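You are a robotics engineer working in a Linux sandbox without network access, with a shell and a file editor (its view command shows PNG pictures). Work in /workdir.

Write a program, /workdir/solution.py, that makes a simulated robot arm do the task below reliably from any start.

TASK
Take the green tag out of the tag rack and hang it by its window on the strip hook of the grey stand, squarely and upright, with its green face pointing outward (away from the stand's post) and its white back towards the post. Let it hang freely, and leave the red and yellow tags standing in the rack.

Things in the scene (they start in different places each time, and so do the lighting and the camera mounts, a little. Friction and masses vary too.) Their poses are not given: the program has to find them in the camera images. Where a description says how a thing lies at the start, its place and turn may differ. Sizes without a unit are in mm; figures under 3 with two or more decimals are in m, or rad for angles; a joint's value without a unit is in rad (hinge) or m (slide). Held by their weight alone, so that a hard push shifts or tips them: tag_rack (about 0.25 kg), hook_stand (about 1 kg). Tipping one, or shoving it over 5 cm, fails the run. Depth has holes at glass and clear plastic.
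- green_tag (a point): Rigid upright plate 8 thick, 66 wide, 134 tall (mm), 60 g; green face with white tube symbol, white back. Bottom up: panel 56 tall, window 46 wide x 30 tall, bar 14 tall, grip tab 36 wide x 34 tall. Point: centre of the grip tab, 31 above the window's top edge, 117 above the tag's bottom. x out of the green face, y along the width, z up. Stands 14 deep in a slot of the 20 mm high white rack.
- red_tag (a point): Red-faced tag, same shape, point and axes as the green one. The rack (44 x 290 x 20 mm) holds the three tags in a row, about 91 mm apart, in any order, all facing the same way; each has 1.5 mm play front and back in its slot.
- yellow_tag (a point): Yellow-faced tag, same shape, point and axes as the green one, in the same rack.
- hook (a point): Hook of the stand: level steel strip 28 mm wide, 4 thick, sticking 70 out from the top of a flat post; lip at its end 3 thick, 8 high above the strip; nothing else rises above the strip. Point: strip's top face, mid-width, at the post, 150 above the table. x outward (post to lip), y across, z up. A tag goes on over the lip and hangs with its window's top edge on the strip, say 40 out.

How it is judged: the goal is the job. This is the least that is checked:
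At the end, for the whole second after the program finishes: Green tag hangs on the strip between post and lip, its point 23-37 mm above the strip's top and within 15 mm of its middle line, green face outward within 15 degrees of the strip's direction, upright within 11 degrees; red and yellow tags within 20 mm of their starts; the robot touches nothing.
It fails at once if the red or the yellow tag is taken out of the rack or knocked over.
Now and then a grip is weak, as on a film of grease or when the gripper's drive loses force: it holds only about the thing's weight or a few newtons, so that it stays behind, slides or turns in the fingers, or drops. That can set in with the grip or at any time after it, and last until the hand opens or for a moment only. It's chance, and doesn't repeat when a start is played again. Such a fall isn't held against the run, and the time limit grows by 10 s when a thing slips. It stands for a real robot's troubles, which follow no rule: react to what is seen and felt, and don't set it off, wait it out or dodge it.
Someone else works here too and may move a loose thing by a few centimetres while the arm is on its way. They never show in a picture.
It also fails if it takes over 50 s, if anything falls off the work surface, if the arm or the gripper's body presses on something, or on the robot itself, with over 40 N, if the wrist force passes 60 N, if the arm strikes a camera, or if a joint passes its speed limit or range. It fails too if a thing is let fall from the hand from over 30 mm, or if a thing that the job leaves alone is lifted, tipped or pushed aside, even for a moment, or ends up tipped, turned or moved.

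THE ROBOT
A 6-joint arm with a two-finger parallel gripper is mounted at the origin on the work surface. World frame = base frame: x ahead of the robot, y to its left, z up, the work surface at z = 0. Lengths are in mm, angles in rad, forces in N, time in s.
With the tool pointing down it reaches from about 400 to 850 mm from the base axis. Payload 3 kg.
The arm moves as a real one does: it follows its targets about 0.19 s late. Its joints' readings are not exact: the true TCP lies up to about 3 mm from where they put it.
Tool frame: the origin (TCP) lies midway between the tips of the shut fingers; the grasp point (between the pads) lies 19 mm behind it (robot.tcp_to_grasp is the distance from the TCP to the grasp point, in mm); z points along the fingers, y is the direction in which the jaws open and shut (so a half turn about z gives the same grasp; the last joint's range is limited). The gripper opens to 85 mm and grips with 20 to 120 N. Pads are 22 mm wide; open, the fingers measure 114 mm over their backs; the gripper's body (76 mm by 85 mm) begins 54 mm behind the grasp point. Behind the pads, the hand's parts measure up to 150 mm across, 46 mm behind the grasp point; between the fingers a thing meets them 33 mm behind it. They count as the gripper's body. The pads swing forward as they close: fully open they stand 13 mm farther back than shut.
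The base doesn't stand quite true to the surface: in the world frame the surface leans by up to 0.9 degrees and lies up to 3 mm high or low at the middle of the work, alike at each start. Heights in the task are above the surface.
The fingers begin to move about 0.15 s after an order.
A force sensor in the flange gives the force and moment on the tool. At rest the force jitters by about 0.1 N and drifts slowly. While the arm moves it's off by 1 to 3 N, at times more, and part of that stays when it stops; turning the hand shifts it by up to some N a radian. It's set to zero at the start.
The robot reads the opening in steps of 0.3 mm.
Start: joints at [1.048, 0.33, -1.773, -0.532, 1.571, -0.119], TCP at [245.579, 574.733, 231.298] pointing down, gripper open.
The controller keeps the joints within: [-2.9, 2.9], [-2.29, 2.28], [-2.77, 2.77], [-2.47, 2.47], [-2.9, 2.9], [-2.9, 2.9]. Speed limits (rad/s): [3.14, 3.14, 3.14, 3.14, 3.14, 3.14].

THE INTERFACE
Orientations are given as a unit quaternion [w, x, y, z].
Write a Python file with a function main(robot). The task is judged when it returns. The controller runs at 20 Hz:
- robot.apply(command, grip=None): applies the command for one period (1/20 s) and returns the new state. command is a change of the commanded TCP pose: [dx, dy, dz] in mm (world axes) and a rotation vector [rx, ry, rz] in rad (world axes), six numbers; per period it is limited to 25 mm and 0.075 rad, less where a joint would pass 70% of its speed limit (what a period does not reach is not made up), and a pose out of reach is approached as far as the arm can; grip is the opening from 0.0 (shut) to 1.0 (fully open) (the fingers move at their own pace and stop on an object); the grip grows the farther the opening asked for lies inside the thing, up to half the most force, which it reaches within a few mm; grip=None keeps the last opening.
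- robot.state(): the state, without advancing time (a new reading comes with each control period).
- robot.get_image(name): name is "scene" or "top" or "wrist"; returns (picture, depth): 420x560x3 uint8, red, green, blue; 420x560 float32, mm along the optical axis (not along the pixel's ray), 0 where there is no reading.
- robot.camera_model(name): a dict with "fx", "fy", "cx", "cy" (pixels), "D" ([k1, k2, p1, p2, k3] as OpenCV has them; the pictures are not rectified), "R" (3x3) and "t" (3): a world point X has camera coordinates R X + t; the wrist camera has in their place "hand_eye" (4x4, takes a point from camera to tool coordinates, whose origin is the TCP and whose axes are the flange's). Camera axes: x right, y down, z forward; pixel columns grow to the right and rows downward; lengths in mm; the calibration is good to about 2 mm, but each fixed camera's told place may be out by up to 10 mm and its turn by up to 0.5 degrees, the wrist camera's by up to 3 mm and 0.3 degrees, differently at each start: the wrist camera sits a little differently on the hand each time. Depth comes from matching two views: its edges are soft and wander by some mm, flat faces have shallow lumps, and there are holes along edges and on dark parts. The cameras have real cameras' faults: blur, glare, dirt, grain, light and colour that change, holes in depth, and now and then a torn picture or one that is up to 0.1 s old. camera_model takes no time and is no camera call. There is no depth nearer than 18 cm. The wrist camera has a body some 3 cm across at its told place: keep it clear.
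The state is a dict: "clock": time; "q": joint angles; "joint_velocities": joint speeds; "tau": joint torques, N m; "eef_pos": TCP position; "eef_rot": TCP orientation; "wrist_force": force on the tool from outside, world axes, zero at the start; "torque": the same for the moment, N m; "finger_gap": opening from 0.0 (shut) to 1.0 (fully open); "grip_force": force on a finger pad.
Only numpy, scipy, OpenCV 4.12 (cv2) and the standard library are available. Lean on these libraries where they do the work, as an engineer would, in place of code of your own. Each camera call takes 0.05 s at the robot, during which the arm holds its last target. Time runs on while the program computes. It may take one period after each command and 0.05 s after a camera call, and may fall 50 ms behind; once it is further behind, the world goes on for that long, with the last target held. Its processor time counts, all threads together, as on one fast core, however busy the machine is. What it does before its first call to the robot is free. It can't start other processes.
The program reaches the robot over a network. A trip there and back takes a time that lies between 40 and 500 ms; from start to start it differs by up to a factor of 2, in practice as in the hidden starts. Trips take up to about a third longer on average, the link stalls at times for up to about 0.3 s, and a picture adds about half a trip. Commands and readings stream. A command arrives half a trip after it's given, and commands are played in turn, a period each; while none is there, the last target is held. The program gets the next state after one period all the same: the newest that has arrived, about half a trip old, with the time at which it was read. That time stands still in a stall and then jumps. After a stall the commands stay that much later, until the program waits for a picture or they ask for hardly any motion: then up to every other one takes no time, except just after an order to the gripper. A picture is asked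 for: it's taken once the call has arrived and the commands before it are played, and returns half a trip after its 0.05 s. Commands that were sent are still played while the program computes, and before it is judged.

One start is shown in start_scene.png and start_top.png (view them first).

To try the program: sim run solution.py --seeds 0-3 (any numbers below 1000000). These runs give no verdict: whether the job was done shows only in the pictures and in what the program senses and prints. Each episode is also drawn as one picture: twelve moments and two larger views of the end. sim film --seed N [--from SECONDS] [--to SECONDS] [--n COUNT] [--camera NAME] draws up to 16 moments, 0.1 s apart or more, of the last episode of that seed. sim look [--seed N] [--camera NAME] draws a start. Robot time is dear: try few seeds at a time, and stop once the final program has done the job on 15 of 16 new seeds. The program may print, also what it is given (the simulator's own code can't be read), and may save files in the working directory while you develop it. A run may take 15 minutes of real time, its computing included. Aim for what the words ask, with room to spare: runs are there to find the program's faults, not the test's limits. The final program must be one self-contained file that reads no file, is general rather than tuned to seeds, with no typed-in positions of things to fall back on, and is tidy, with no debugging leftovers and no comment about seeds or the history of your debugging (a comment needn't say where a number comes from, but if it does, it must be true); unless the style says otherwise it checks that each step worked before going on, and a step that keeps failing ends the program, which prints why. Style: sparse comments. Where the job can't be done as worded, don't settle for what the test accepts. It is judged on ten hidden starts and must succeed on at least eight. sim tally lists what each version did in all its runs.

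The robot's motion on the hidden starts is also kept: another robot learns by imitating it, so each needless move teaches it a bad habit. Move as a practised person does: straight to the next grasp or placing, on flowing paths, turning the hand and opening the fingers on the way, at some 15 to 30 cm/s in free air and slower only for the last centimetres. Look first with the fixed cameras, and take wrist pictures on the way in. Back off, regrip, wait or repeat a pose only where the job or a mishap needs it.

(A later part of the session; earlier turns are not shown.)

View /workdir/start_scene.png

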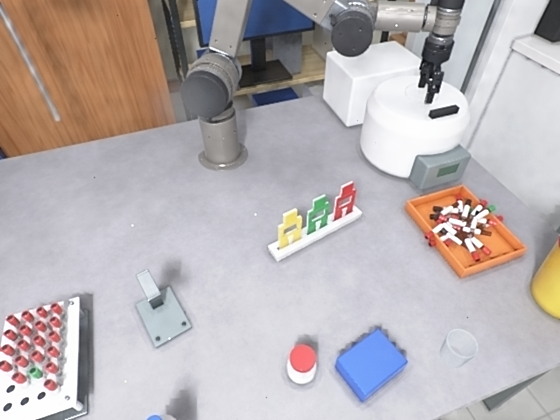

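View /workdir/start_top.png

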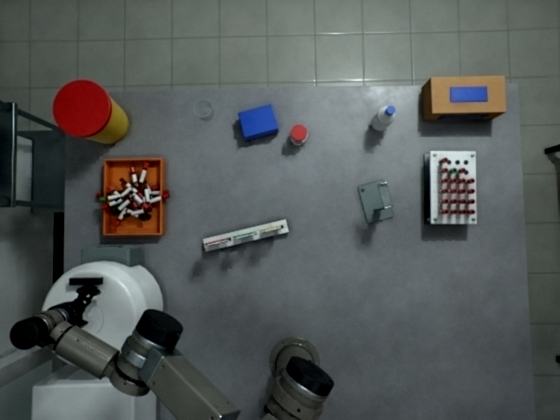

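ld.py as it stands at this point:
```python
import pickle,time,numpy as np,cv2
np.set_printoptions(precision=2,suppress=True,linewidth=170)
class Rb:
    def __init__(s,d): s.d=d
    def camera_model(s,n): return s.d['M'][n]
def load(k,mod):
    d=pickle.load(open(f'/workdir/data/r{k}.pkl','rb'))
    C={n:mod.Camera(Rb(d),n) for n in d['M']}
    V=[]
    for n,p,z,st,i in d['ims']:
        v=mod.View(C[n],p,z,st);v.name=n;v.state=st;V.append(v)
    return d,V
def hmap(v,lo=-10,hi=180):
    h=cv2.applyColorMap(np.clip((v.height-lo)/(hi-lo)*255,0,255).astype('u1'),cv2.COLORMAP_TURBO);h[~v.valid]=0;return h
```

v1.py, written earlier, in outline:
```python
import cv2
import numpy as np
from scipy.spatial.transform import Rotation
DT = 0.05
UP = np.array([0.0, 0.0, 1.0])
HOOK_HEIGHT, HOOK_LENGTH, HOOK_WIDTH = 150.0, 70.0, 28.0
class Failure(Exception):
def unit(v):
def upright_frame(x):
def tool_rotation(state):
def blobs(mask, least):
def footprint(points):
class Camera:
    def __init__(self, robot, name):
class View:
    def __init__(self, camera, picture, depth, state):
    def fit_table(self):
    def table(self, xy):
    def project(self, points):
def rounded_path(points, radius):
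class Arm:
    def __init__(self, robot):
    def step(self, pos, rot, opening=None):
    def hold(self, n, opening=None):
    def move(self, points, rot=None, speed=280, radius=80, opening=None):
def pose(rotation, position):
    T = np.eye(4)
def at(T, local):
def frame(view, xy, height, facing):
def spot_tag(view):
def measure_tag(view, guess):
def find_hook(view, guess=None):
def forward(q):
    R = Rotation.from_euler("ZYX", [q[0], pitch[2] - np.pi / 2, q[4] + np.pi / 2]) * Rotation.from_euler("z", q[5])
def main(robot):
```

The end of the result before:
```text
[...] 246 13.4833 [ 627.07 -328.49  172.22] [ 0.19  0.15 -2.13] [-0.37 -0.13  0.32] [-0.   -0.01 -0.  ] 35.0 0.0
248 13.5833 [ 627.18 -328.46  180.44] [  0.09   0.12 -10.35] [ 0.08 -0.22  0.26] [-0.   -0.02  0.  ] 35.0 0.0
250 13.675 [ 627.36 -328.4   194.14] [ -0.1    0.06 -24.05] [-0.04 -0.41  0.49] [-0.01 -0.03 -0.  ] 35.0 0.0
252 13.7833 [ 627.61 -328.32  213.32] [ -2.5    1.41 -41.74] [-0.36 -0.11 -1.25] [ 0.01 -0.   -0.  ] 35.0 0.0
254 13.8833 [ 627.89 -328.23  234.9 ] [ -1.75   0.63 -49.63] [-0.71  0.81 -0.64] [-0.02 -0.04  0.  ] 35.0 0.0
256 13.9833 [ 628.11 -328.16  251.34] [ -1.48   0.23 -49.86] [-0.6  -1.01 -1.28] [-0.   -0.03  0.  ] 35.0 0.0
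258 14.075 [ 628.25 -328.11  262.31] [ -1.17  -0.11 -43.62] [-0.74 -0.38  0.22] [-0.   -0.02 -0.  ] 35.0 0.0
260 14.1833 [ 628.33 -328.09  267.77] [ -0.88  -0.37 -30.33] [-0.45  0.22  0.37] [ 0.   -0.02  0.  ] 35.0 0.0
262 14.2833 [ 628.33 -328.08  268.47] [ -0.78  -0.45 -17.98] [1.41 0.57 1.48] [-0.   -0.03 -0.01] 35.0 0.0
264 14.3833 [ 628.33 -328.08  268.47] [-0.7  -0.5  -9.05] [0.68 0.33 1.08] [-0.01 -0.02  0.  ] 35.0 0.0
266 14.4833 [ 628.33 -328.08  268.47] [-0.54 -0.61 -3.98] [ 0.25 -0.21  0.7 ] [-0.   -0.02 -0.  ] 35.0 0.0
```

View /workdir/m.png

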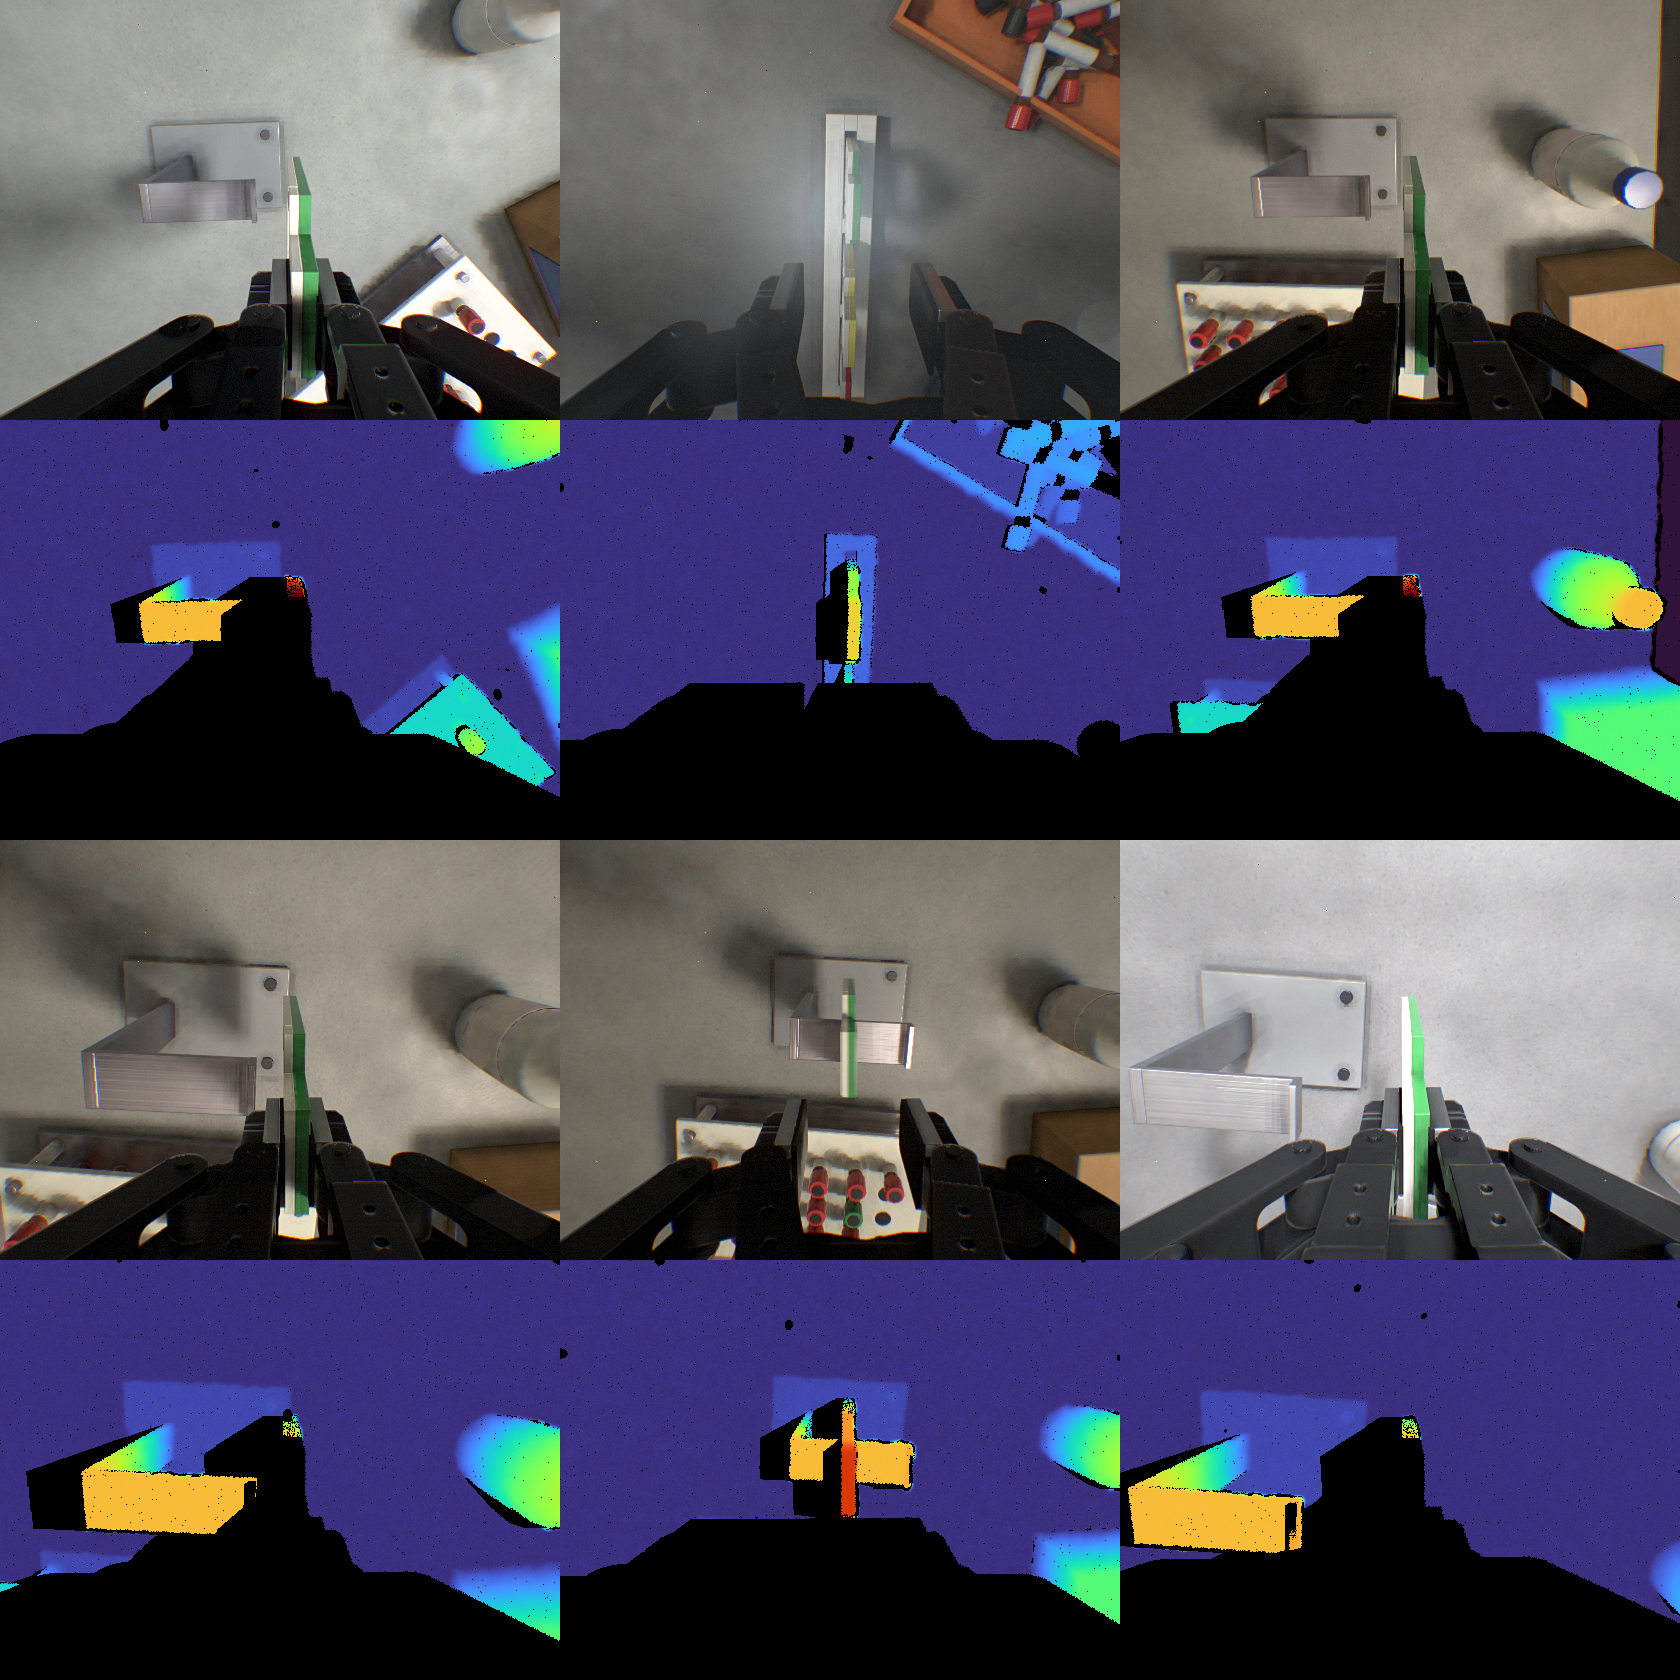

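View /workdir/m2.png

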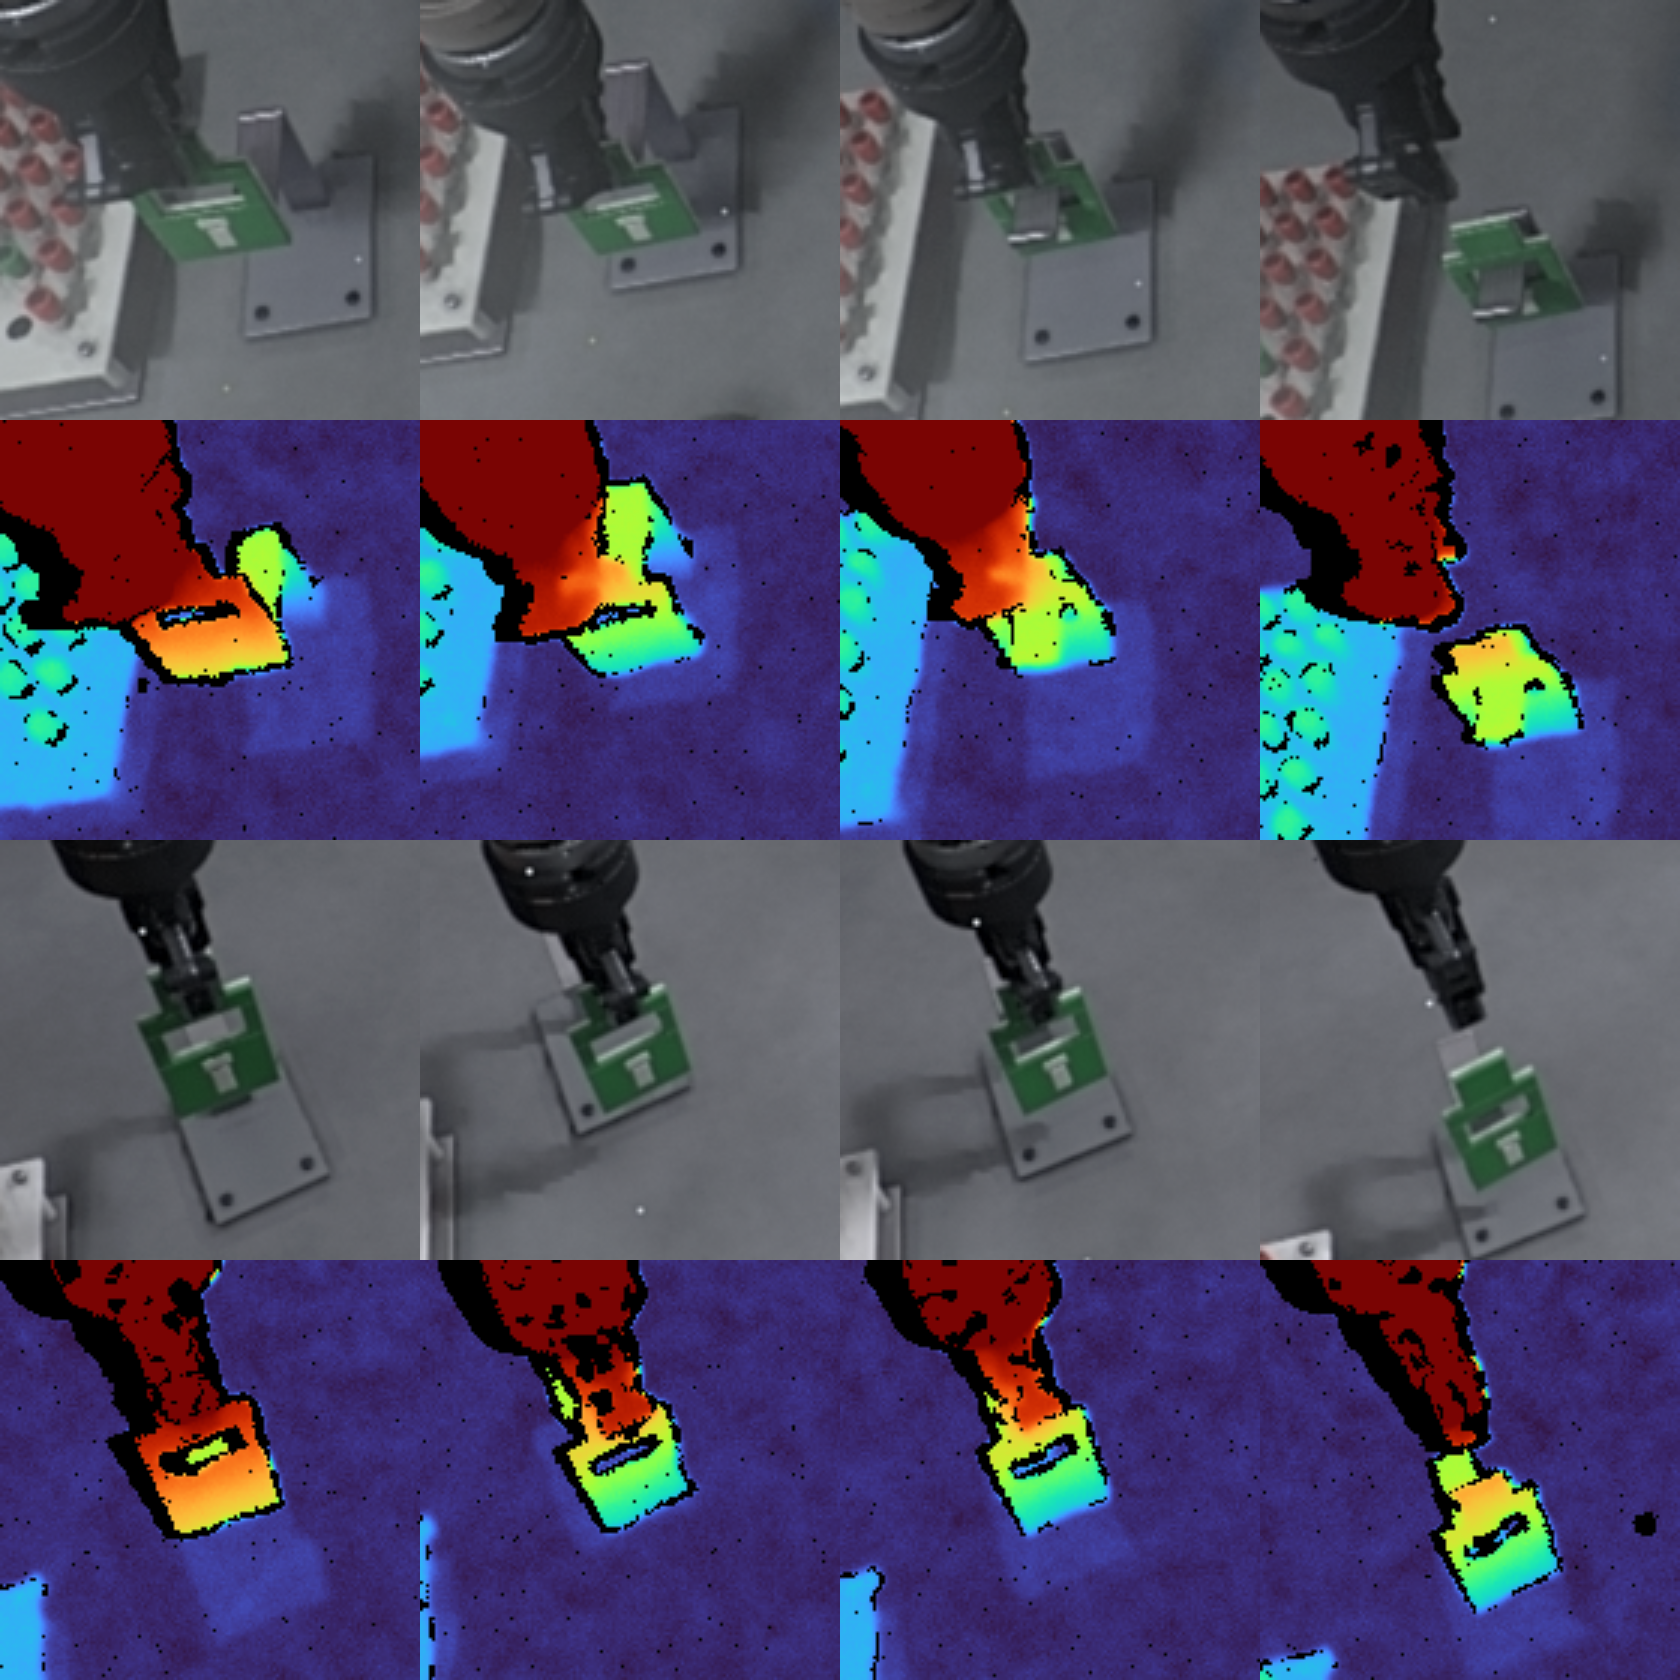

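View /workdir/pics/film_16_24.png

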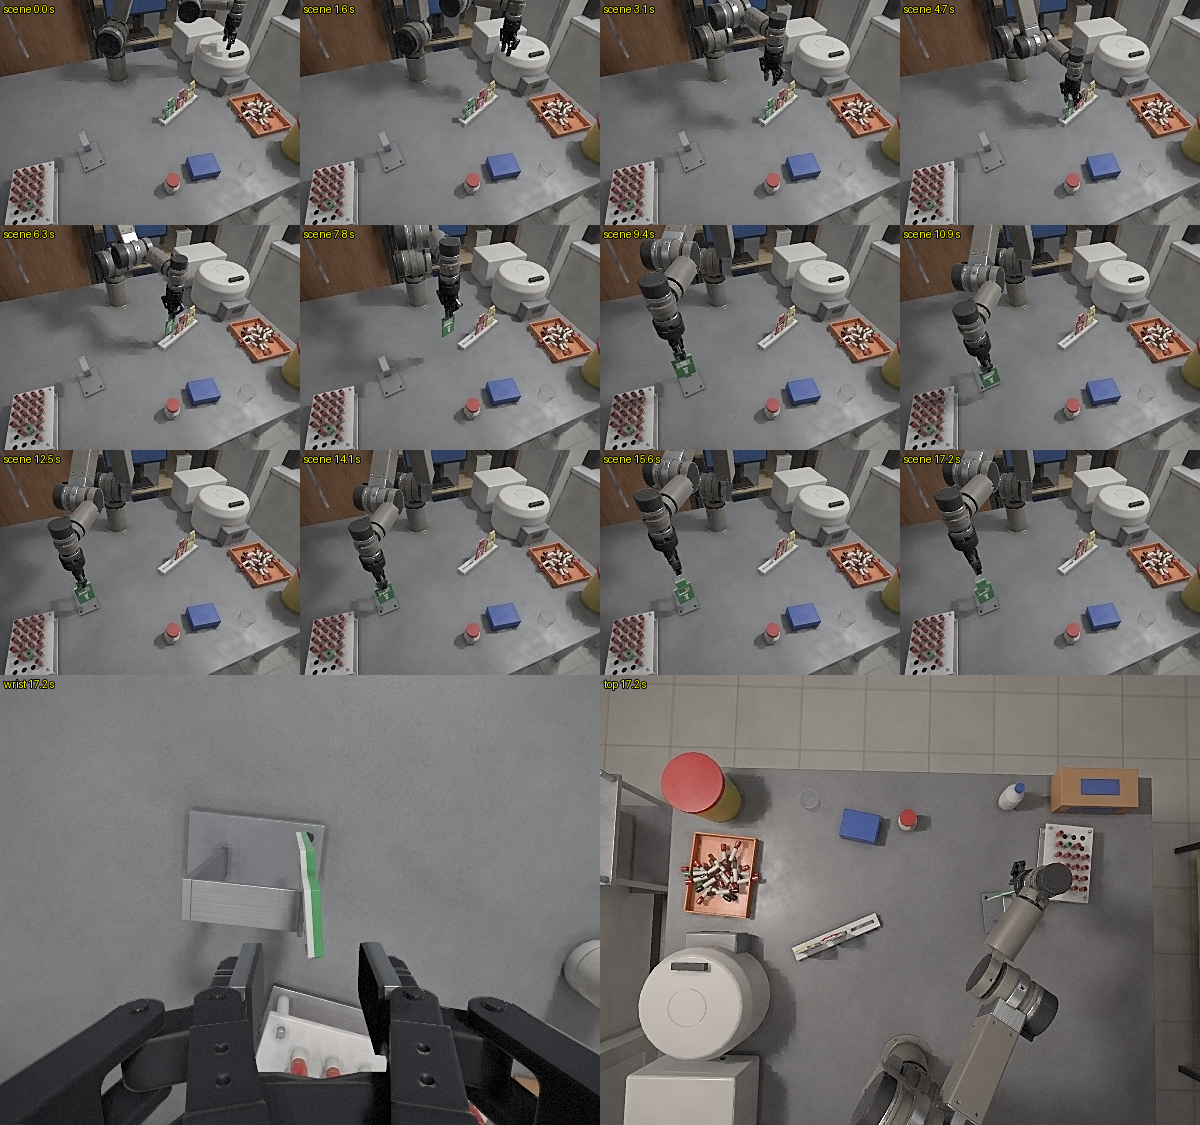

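```bash
cd /workdir; cat > t2.py <<'E'
from ld import *;import v1
from scipy.spatial.transform import Rotation as Ro
from scipy.optimize import least_squares
d,V=load(24731,v1)
s0=d['ims'][0][3];p=s0['eef_pos'].copy();R=v1.tool_rotation(s0);q=s0['q'];Q=[]
for c,g,s in d['log']:
    p=p+c[:3];R=Ro.from_rotvec(c[3:]).as_matrix()@R
    def f(q):
        T=v1.forward(q);return np.r_[T[:3,3]-p,300*Ro.from_matrix(T[:3,:3]@R.T).as_rotvec()]
    q=least_squares(f,q).x;Q.append(q)
Q=np.array(Q);M=np.array([l[2]['q'] for l in d['log']])
im=np.full((1500,1700,3),255,'u1')
for k,(a,b) in enumerate(((50,105),(178,245))):
  for j in range(5):
    lo,hi=Q[a:b,j].min()-.005,Q[a:b,j].max()+.005
    for X,col in ((Q,(0,0,255)),(M,(255,0,0))):
        cv2.polylines(im,[np.c_[k*800+np.arange(b-a)*13,j*300+290-(X[a:b,j]-lo)/(hi-lo)*280].astype('i4')],False,col,1,cv2.LINE_AA)
    cv2.putText(im,f'q{j+1} range {hi-lo:.3f}',(k*800+400,j*300+150),0,.7,(0,0,0))
cv2.imwrite('m.png',im)
d,V=load(34026,v1)
for c,g,s in d['log'][::2]:
    if 9.9<s['clock']<13.6 or 4.9<s['clock']<6.4: print(s['clock'],s['eef_pos'],s['wrist_force'],s['torque'],round(s['finger_gap']*85,1),round(s['grip_force'],1))
E
python3 t2.py
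```

View /workdir/m.png

```text
4.95 [433.86 158.8  106.43] [ 0.27 -1.71  0.63] [-0.02 -0.02 -0.01] 40.0 0.0
5.0583 [433.76 159.07 106.39] [ 0.26 -1.92  0.25] [-0.03 -0.02 -0.02] 25.6 0.0
5.1583 [433.71 159.2  106.37] [ 0.23 -1.32  0.7 ] [ 0.04 -0.11 -0.01] 10.4 0.3
5.2583 [433.79 159.27 106.46] [ 0.64 -1.65  0.31] [-0.02 -0.04 -0.  ] 7.1 59.3
5.3583 [433.78 159.27 106.46] [ 0.21 -1.51  0.28] [-0.03 -0.04 -0.01] 7.1 59.3
5.45 [433.78 159.27 106.46] [ 0.25 -1.4   0.42] [-0.04 -0.04 -0.01] 7.1 59.3
5.5583 [433.78 159.27 106.46] [ 0.35 -1.88  0.47] [-0.03 -0.05 -0.01] 7.1 59.3
5.6583 [433.78 159.27 106.46] [ 0.18 -1.97  0.24] [-0.03 -0.05 -0.01] 7.1 59.3
5.7417 [433.79 159.27 106.46] [ 0.4  -1.93  0.77] [-0.03 -0.05 -0.01] 7.1 59.3
5.85 [432.61 159.04 107.15] [ 1.47 -0.68 -1.36] [ 0.06 -0.23 -0.03] 7.1 59.0
5.9583 [429.74 158.49 113.01] [ 0.56 -1.77 -1.43] [ 0.07 -0.15 -0.02] 7.1 59.1
6.0583 [430.05 158.55 125.73] [ 0.47 -1.42 -1.13] [-0.   -0.02 -0.02] 7.1 59.1
6.1583 [430.67 158.67 143.82] [-1.02 -2.59 -2.29] [ 0.   -0.01 -0.01] 7.1 59.1
6.2583 [431.48 158.83 166.65] [-0.49 -2.59 -0.01] [-0.01 -0.02 -0.01] 7.1 59.1
6.3417 [432.1  158.95 187.61] [-0.13 -2.01 -1.41] [-0.   -0.02 -0.  ] 7.1 59.1
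9.9917 [ 602.  -252.9  274.8] [ 0.14 -0.22 -0.51] [ 0.01 -0.01  0.  ] 7.1 59.1
10.075 [ 602.07 -253.13  273.61] [ 0.36 -1.44  0.27] [-0.02 -0.01 -0.  ] 7.1 59.1
10.1667 [ 601.43 -253.24  267.25] [-0.19 -0.24  0.23] [-0.01 -0.01 -0.01] 7.1 59.1
10.2917 [ 598.76 -252.89  250.37] [-0.21 -0.05  0.64] [-0.   -0.01 -0.01] 7.1 59.1
10.3833 [ 596.31 -252.68  233.95] [-0.78 -1.18 -0.91] [ 0.   -0.01  0.  ] 7.1 59.1
10.4917 [ 593.21 -252.31  214.54] [ 0.33 -1.6  -0.36] [-0.01 -0.   -0.02] 7.1 59.1
10.5917 [ 590.83 -251.98  200.38] [-0.48 -1.81 -0.27] [-0.02 -0.01 -0.01] 7.1 59.1
10.6667 [ 589.53 -251.78  192.99] [-0.45 -0.94 -1.15] [-0.01 -0.01 -0.  ] 7.1 59.1
10.7917 [ 588.36 -251.21  186.56] [ 0.24 -1.6  -0.92] [-0.01 -0.01 -0.01] 7.1 59.1
11.2417 [ 587.94 -250.09  183.53] [-0.08 -1.01 -0.24] [-0.02 -0.01 -0.  ] 7.1 59.1
11.3417 [ 587.92 -250.03  183.45] [ 0.03 -1.1  -0.3 ] [-0.01 -0.02  0.  ] 7.1 59.1
11.4417 [ 587.03 -250.11  182.51] [ 0.25 -0.8  -0.2 ] [-0.01 -0.04  0.  ] 7.1 59.1
11.5417 [ 583.13 -250.49  179.03] [ 0.27 -1.78 -1.28] [-0.01 -0.03 -0.01] 7.1 59.1
11.625 [ 578.82 -251.45  179.14] [-0.48 -1.09 -0.95] [-0.   -0.02  0.01] 7.1 59.1
11.7417 [ 572.29 -253.19  181.1 ] [ 0.13 -1.44 -0.41] [-0.01 -0.02  0.  ] 7.1 59.1
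11.8417 [ 566.25 -254.63  182.29] [ 1.   -1.65 -0.6 ] [-0.   -0.02  0.01] 7.1 59.1
11.925 [ 560.98 -255.84  182.92] [ 0.41 -1.21 -0.13] [-0.02 -0.01 -0.  ] 7.1 59.1
12.0333 [ 554.01 -257.4   183.45] [-0.29 -1.88 -1.31] [-0.   -0.01  0.01] 7.1 59.1
12.1417 [ 546.96 -258.96  183.76] [-0.05 -1.26 -0.81] [-0.01 -0.01  0.  ] 7.1 59.1
12.2333 [ 541.14 -260.27  183.49] [ 0.1  -0.83 -0.32] [-0. -0. -0.] 7.1 59.1
12.325 [ 536.82 -261.29  181.53] [ 2.05 -0.4   0.54] [ 0.   -0.51  0.07] 7.1 59.2
12.4333 [ 534.13 -262.04  179.01] [ 1.28 -0.95 -0.23] [ 0.05 -0.45  0.06] 7.1 59.2
12.525 [ 533.55 -262.43  176.74] [ 2.78 -1.07 -0.07] [-0.   -0.54  0.07] 7.1 59.2
12.6417 [ 533.57 -262.75  174.36] [-3.27  2.18 17.39] [ 0.54  0.71 -0.04] 7.4 61.9
12.7417 [ 533.84 -262.99  174.22] [-1.64  0.74 18.55] [ 0.25  0.43 -0.02] 7.4 62.2
12.8417 [ 533.95 -263.06  174.17] [-3.03  0.89 19.78] [ 0.28  0.65 -0.04] 7.4 62.2
12.9167 [ 533.97 -263.08  174.15] [-3.09  0.87 19.99] [ 0.31  0.7  -0.03] 7.4 62.2
12.9167 [ 533.97 -263.08  174.15] [-3.09  0.87 19.99] [ 0.31  0.7  -0.03] 7.4 62.2
13.1333 [ 533.98 -263.08  174.14] [-3.15  1.29 20.32] [ 0.32  0.74 -0.04] 7.4 62.2
13.2417 [ 533.98 -263.08  174.14] [-3.2   1.25 20.32] [ 0.33  0.74 -0.04] 7.4 62.2
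13.3417 [ 533.98 -263.08  174.14] [-3.24  1.01 20.89] [ 0.33  0.74 -0.04] 7.4 62.2
13.4417 [ 533.98 -263.08  174.14] [-3.22  1.42 20.44] [ 0.33  0.73 -0.04] 7.4 62.2
13.5417 [ 533.98 -263.08  174.14] [-3.22  1.18 20.51] [ 0.32  0.73 -0.04] 7.4 62.2
```

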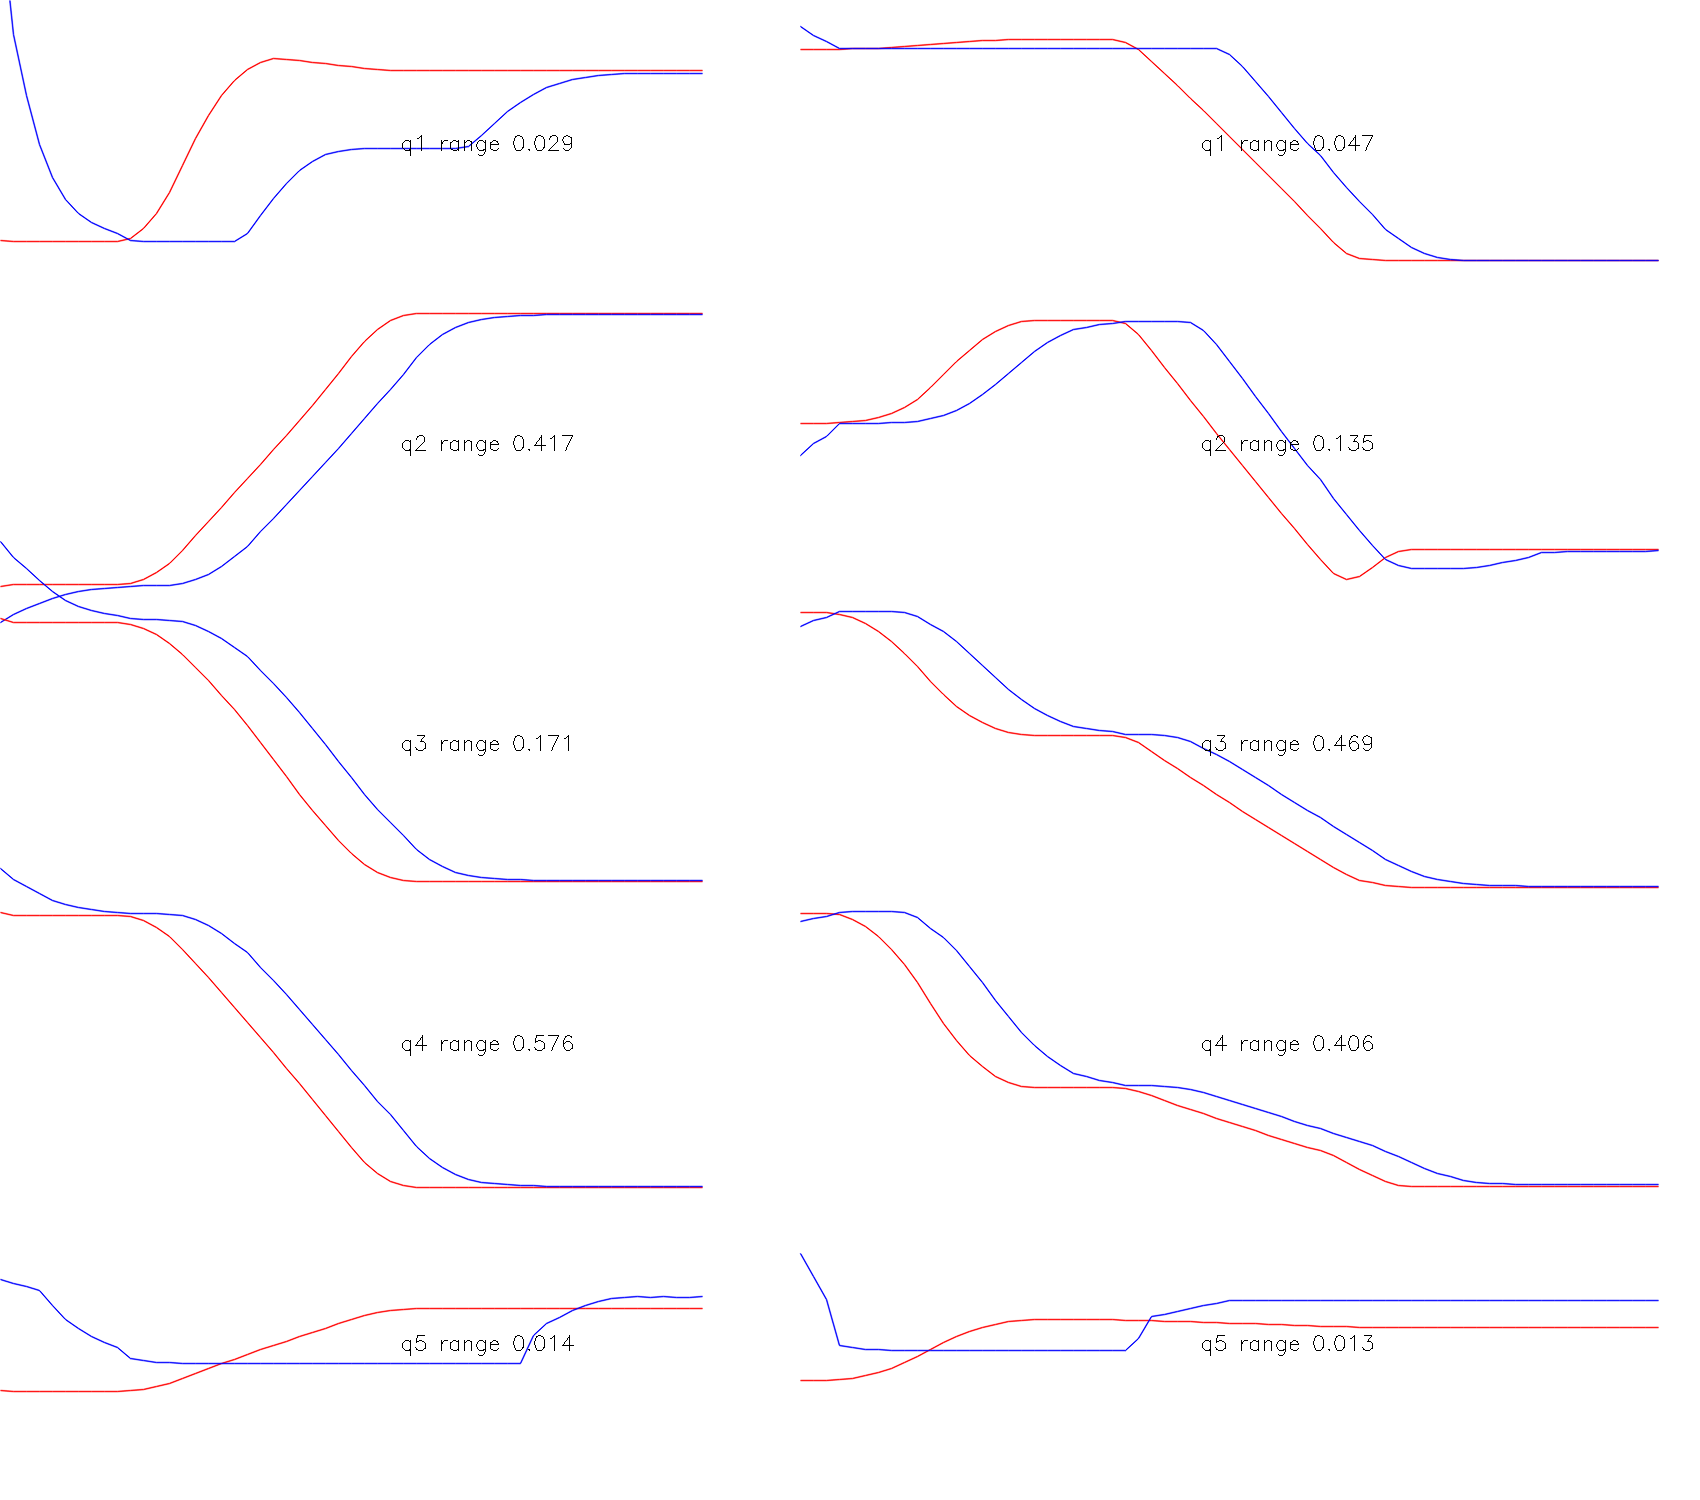

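```bash
cd /workdir; cat > t3.py <<'E'
from ld import *;import v1
from v1 import *
def match(view, votes, plane, patches, reach, turns, cell=1.0):
    half = int(max(np.hypot(max(-a, b), max(-c, d)) for a, b, c, d, _ in patches) / cell) + 3
    ticks = np.arange(-half, half + 1) * cell
    template = np.zeros((len(ticks),) * 2, np.float32)
    for a, b, c, d, value in patches:
        cover = np.outer(*[np.clip(np.minimum(ticks - lo, hi - ticks) / cell + 0.5, 0, 1) for lo, hi in ((c, d), (a, b))])
        template += (value - template) * cover
    template = cv2.GaussianBlur(template, (0, 0), 1.2)
    steps = int(reach / cell)
    corner = at(plane, [-(half + steps) * cell] * 2 + [0])
    to_camera = view.R.T @ np.column_stack([plane[:3, :2] * cell, corner - view.origin])
    maps = cv2.initUndistortRectifyMap(view.camera.K, view.camera.D, np.linalg.inv(to_camera), np.eye(3), (2 * (half + steps) + 1,) * 2, cv2.CV_32FC1)
    flat = cv2.remap(votes.astype(np.float32), *maps, cv2.INTER_LINEAR)
    shifts = np.arange(-steps, steps + 1) * cell
    best = (-np.inf, None)
    for turn in turns:
        turned = cv2.warpAffine(template, cv2.getRotationMatrix2D((half, half), -float(turn), 1), template.shape)
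        score = cv2.matchTemplate(flat, turned, cv2.TM_CCORR) / np.abs(template).sum() - 1e-4 * np.hypot(shifts, shifts[:, None])
        _, top, _, (i, j) = cv2.minMaxLoc(score)
        if top > best[0]:
            best = top, (shifts[i], shifts[j], turn)
    return best
G=np.array([[0,1,0],[1,0,0],[0,0,-1.]])
FACE=pose(np.array([[0,0,1],[1,0,0],[0,1,0.]]),[4,0,0])
ims=[]
for k in (3911,24731,34026):
    d,V=load(k,v1);H=find_hook(V[0])
    for i in (2,5):
        if i>=len(V): continue
        w=V[i];s=V[i+1];t=time.process_time()
        votes=1.0*(np.abs(w.height-153)<8)-(w.valid&(w.height<140))
        sc,(x,y,a)=match(w,votes,H,[(-14,81,-22,22,-1),(-6,73,-14,14,1)],55,range(-14,15))
        print(k,i,'hook',round(sc,2),x,y,a,round(w.table(H[:2,3]),1),round(time.process_time()-t,3))
        T=pose(tool_rotation(s.state),s.state['eef_pos'])@np.linalg.inv(pose(G,[0,0,-17]))
        F=T@FACE
        L=(s.points-F[:3,3])@F[:3,:3]
        near=s.valid&(np.abs(L[...,2])<22)&(np.abs(L[...,0])<70)&(L[...,1]<-20)&(L[...,1]>-170)
        lev=np.percentile(s.green[near],75);g=near&(s.green>lev/2)
        off=np.median(L[g][:,2]);F[:3,3]+=off*F[:3,2]
        votes=np.clip(2*s.green/lev-1,-1,1)*~(s.valid&(L[...,2]>off+10))
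        F=F@pose(np.eye(3),[0,-117,0])
        sc,(x,y,a)=match(s,votes,F,[(-41,41,-10,70,-1),(-33,33,0,70,1),(-24,24,10,70,0)],40,range(-20,21))
        b=at(F,[x,y,0]);b0=at(T,[4,0,-117])
        print('    scene',round(sc,2),round(lev,2),round(off,1),x,y,a,'slide',round(b0[2]-w.table(b0)-(b[2]-s.table(b)),1))
        print('    wrist',w.project(at(T,[[2,33,-117],[2,-18,17]])).ravel())
        ims.append(np.hstack([w.picture[130:420,270:340,::-1],cv2.cvtColor(np.clip(w.green*500,0,255).astype('u1')[130:420,270:340],8)]))
        r=np.nonzero(cv2.blur(w.green,(3,3))[:,290:325].max(1)>.15)[0];print('    rows',r.min(),r.max())
cv2.imwrite('m.png',cv2.resize(np.hstack(ims),None,fx=2.5,fy=2.5))
E
python3 t3.py
```

View /workdir/m.png

```text
strip [ 583.79 -271.96] 74.0505543917941 24.139356890792698 147.8988
3911 2 hook 0.66 -15.0 -3.0 2 5.4 0.07
    scene 0.65 0.38 -6.1 4.0 -4.0 -1 slide 2.3
    wrist [294.4  154.83 306.89 377.18]
    rows 160 377
strip [ 623.33 -331.87] 71.90041890215764 24.435980022226403 147.58124
24731 2 hook 0.68 -20.0 2.0 0 3.9 0.068
    scene 0.62 0.26 -4.2 -1.0 -10.0 0 slide 4.4
    wrist [294.11 155.18 306.51 377.61]
    rows 173 373
24731 5 hook 0.64 -4.0 1.0 1 3.7 0.067
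    scene 0.66 0.25 -4.1 -1.0 -9.0 0 slide 3.4
    wrist [293.98 154.43 305.9  376.34]
    rows 168 373
strip [ 532.73 -262.4 ] 73.24927447249064 23.585789544428962 147.7153
34026 2 hook 0.68 -23.0 -2.0 1 3.0 0.073
    scene 0.68 0.42 0.8 1.0 -3.0 -1 slide 0.8
    wrist [294.02 154.89 306.18 377.19]
    rows 157 378
34026 5 hook 0.69 -37.0 -13.0 3 2.7 0.062
    scene 0.65 0.4 -0.1 1.0 -3.0 0 slide 1.1
    wrist [294.2  154.04 306.13 375.94]
    rows 157 377
```

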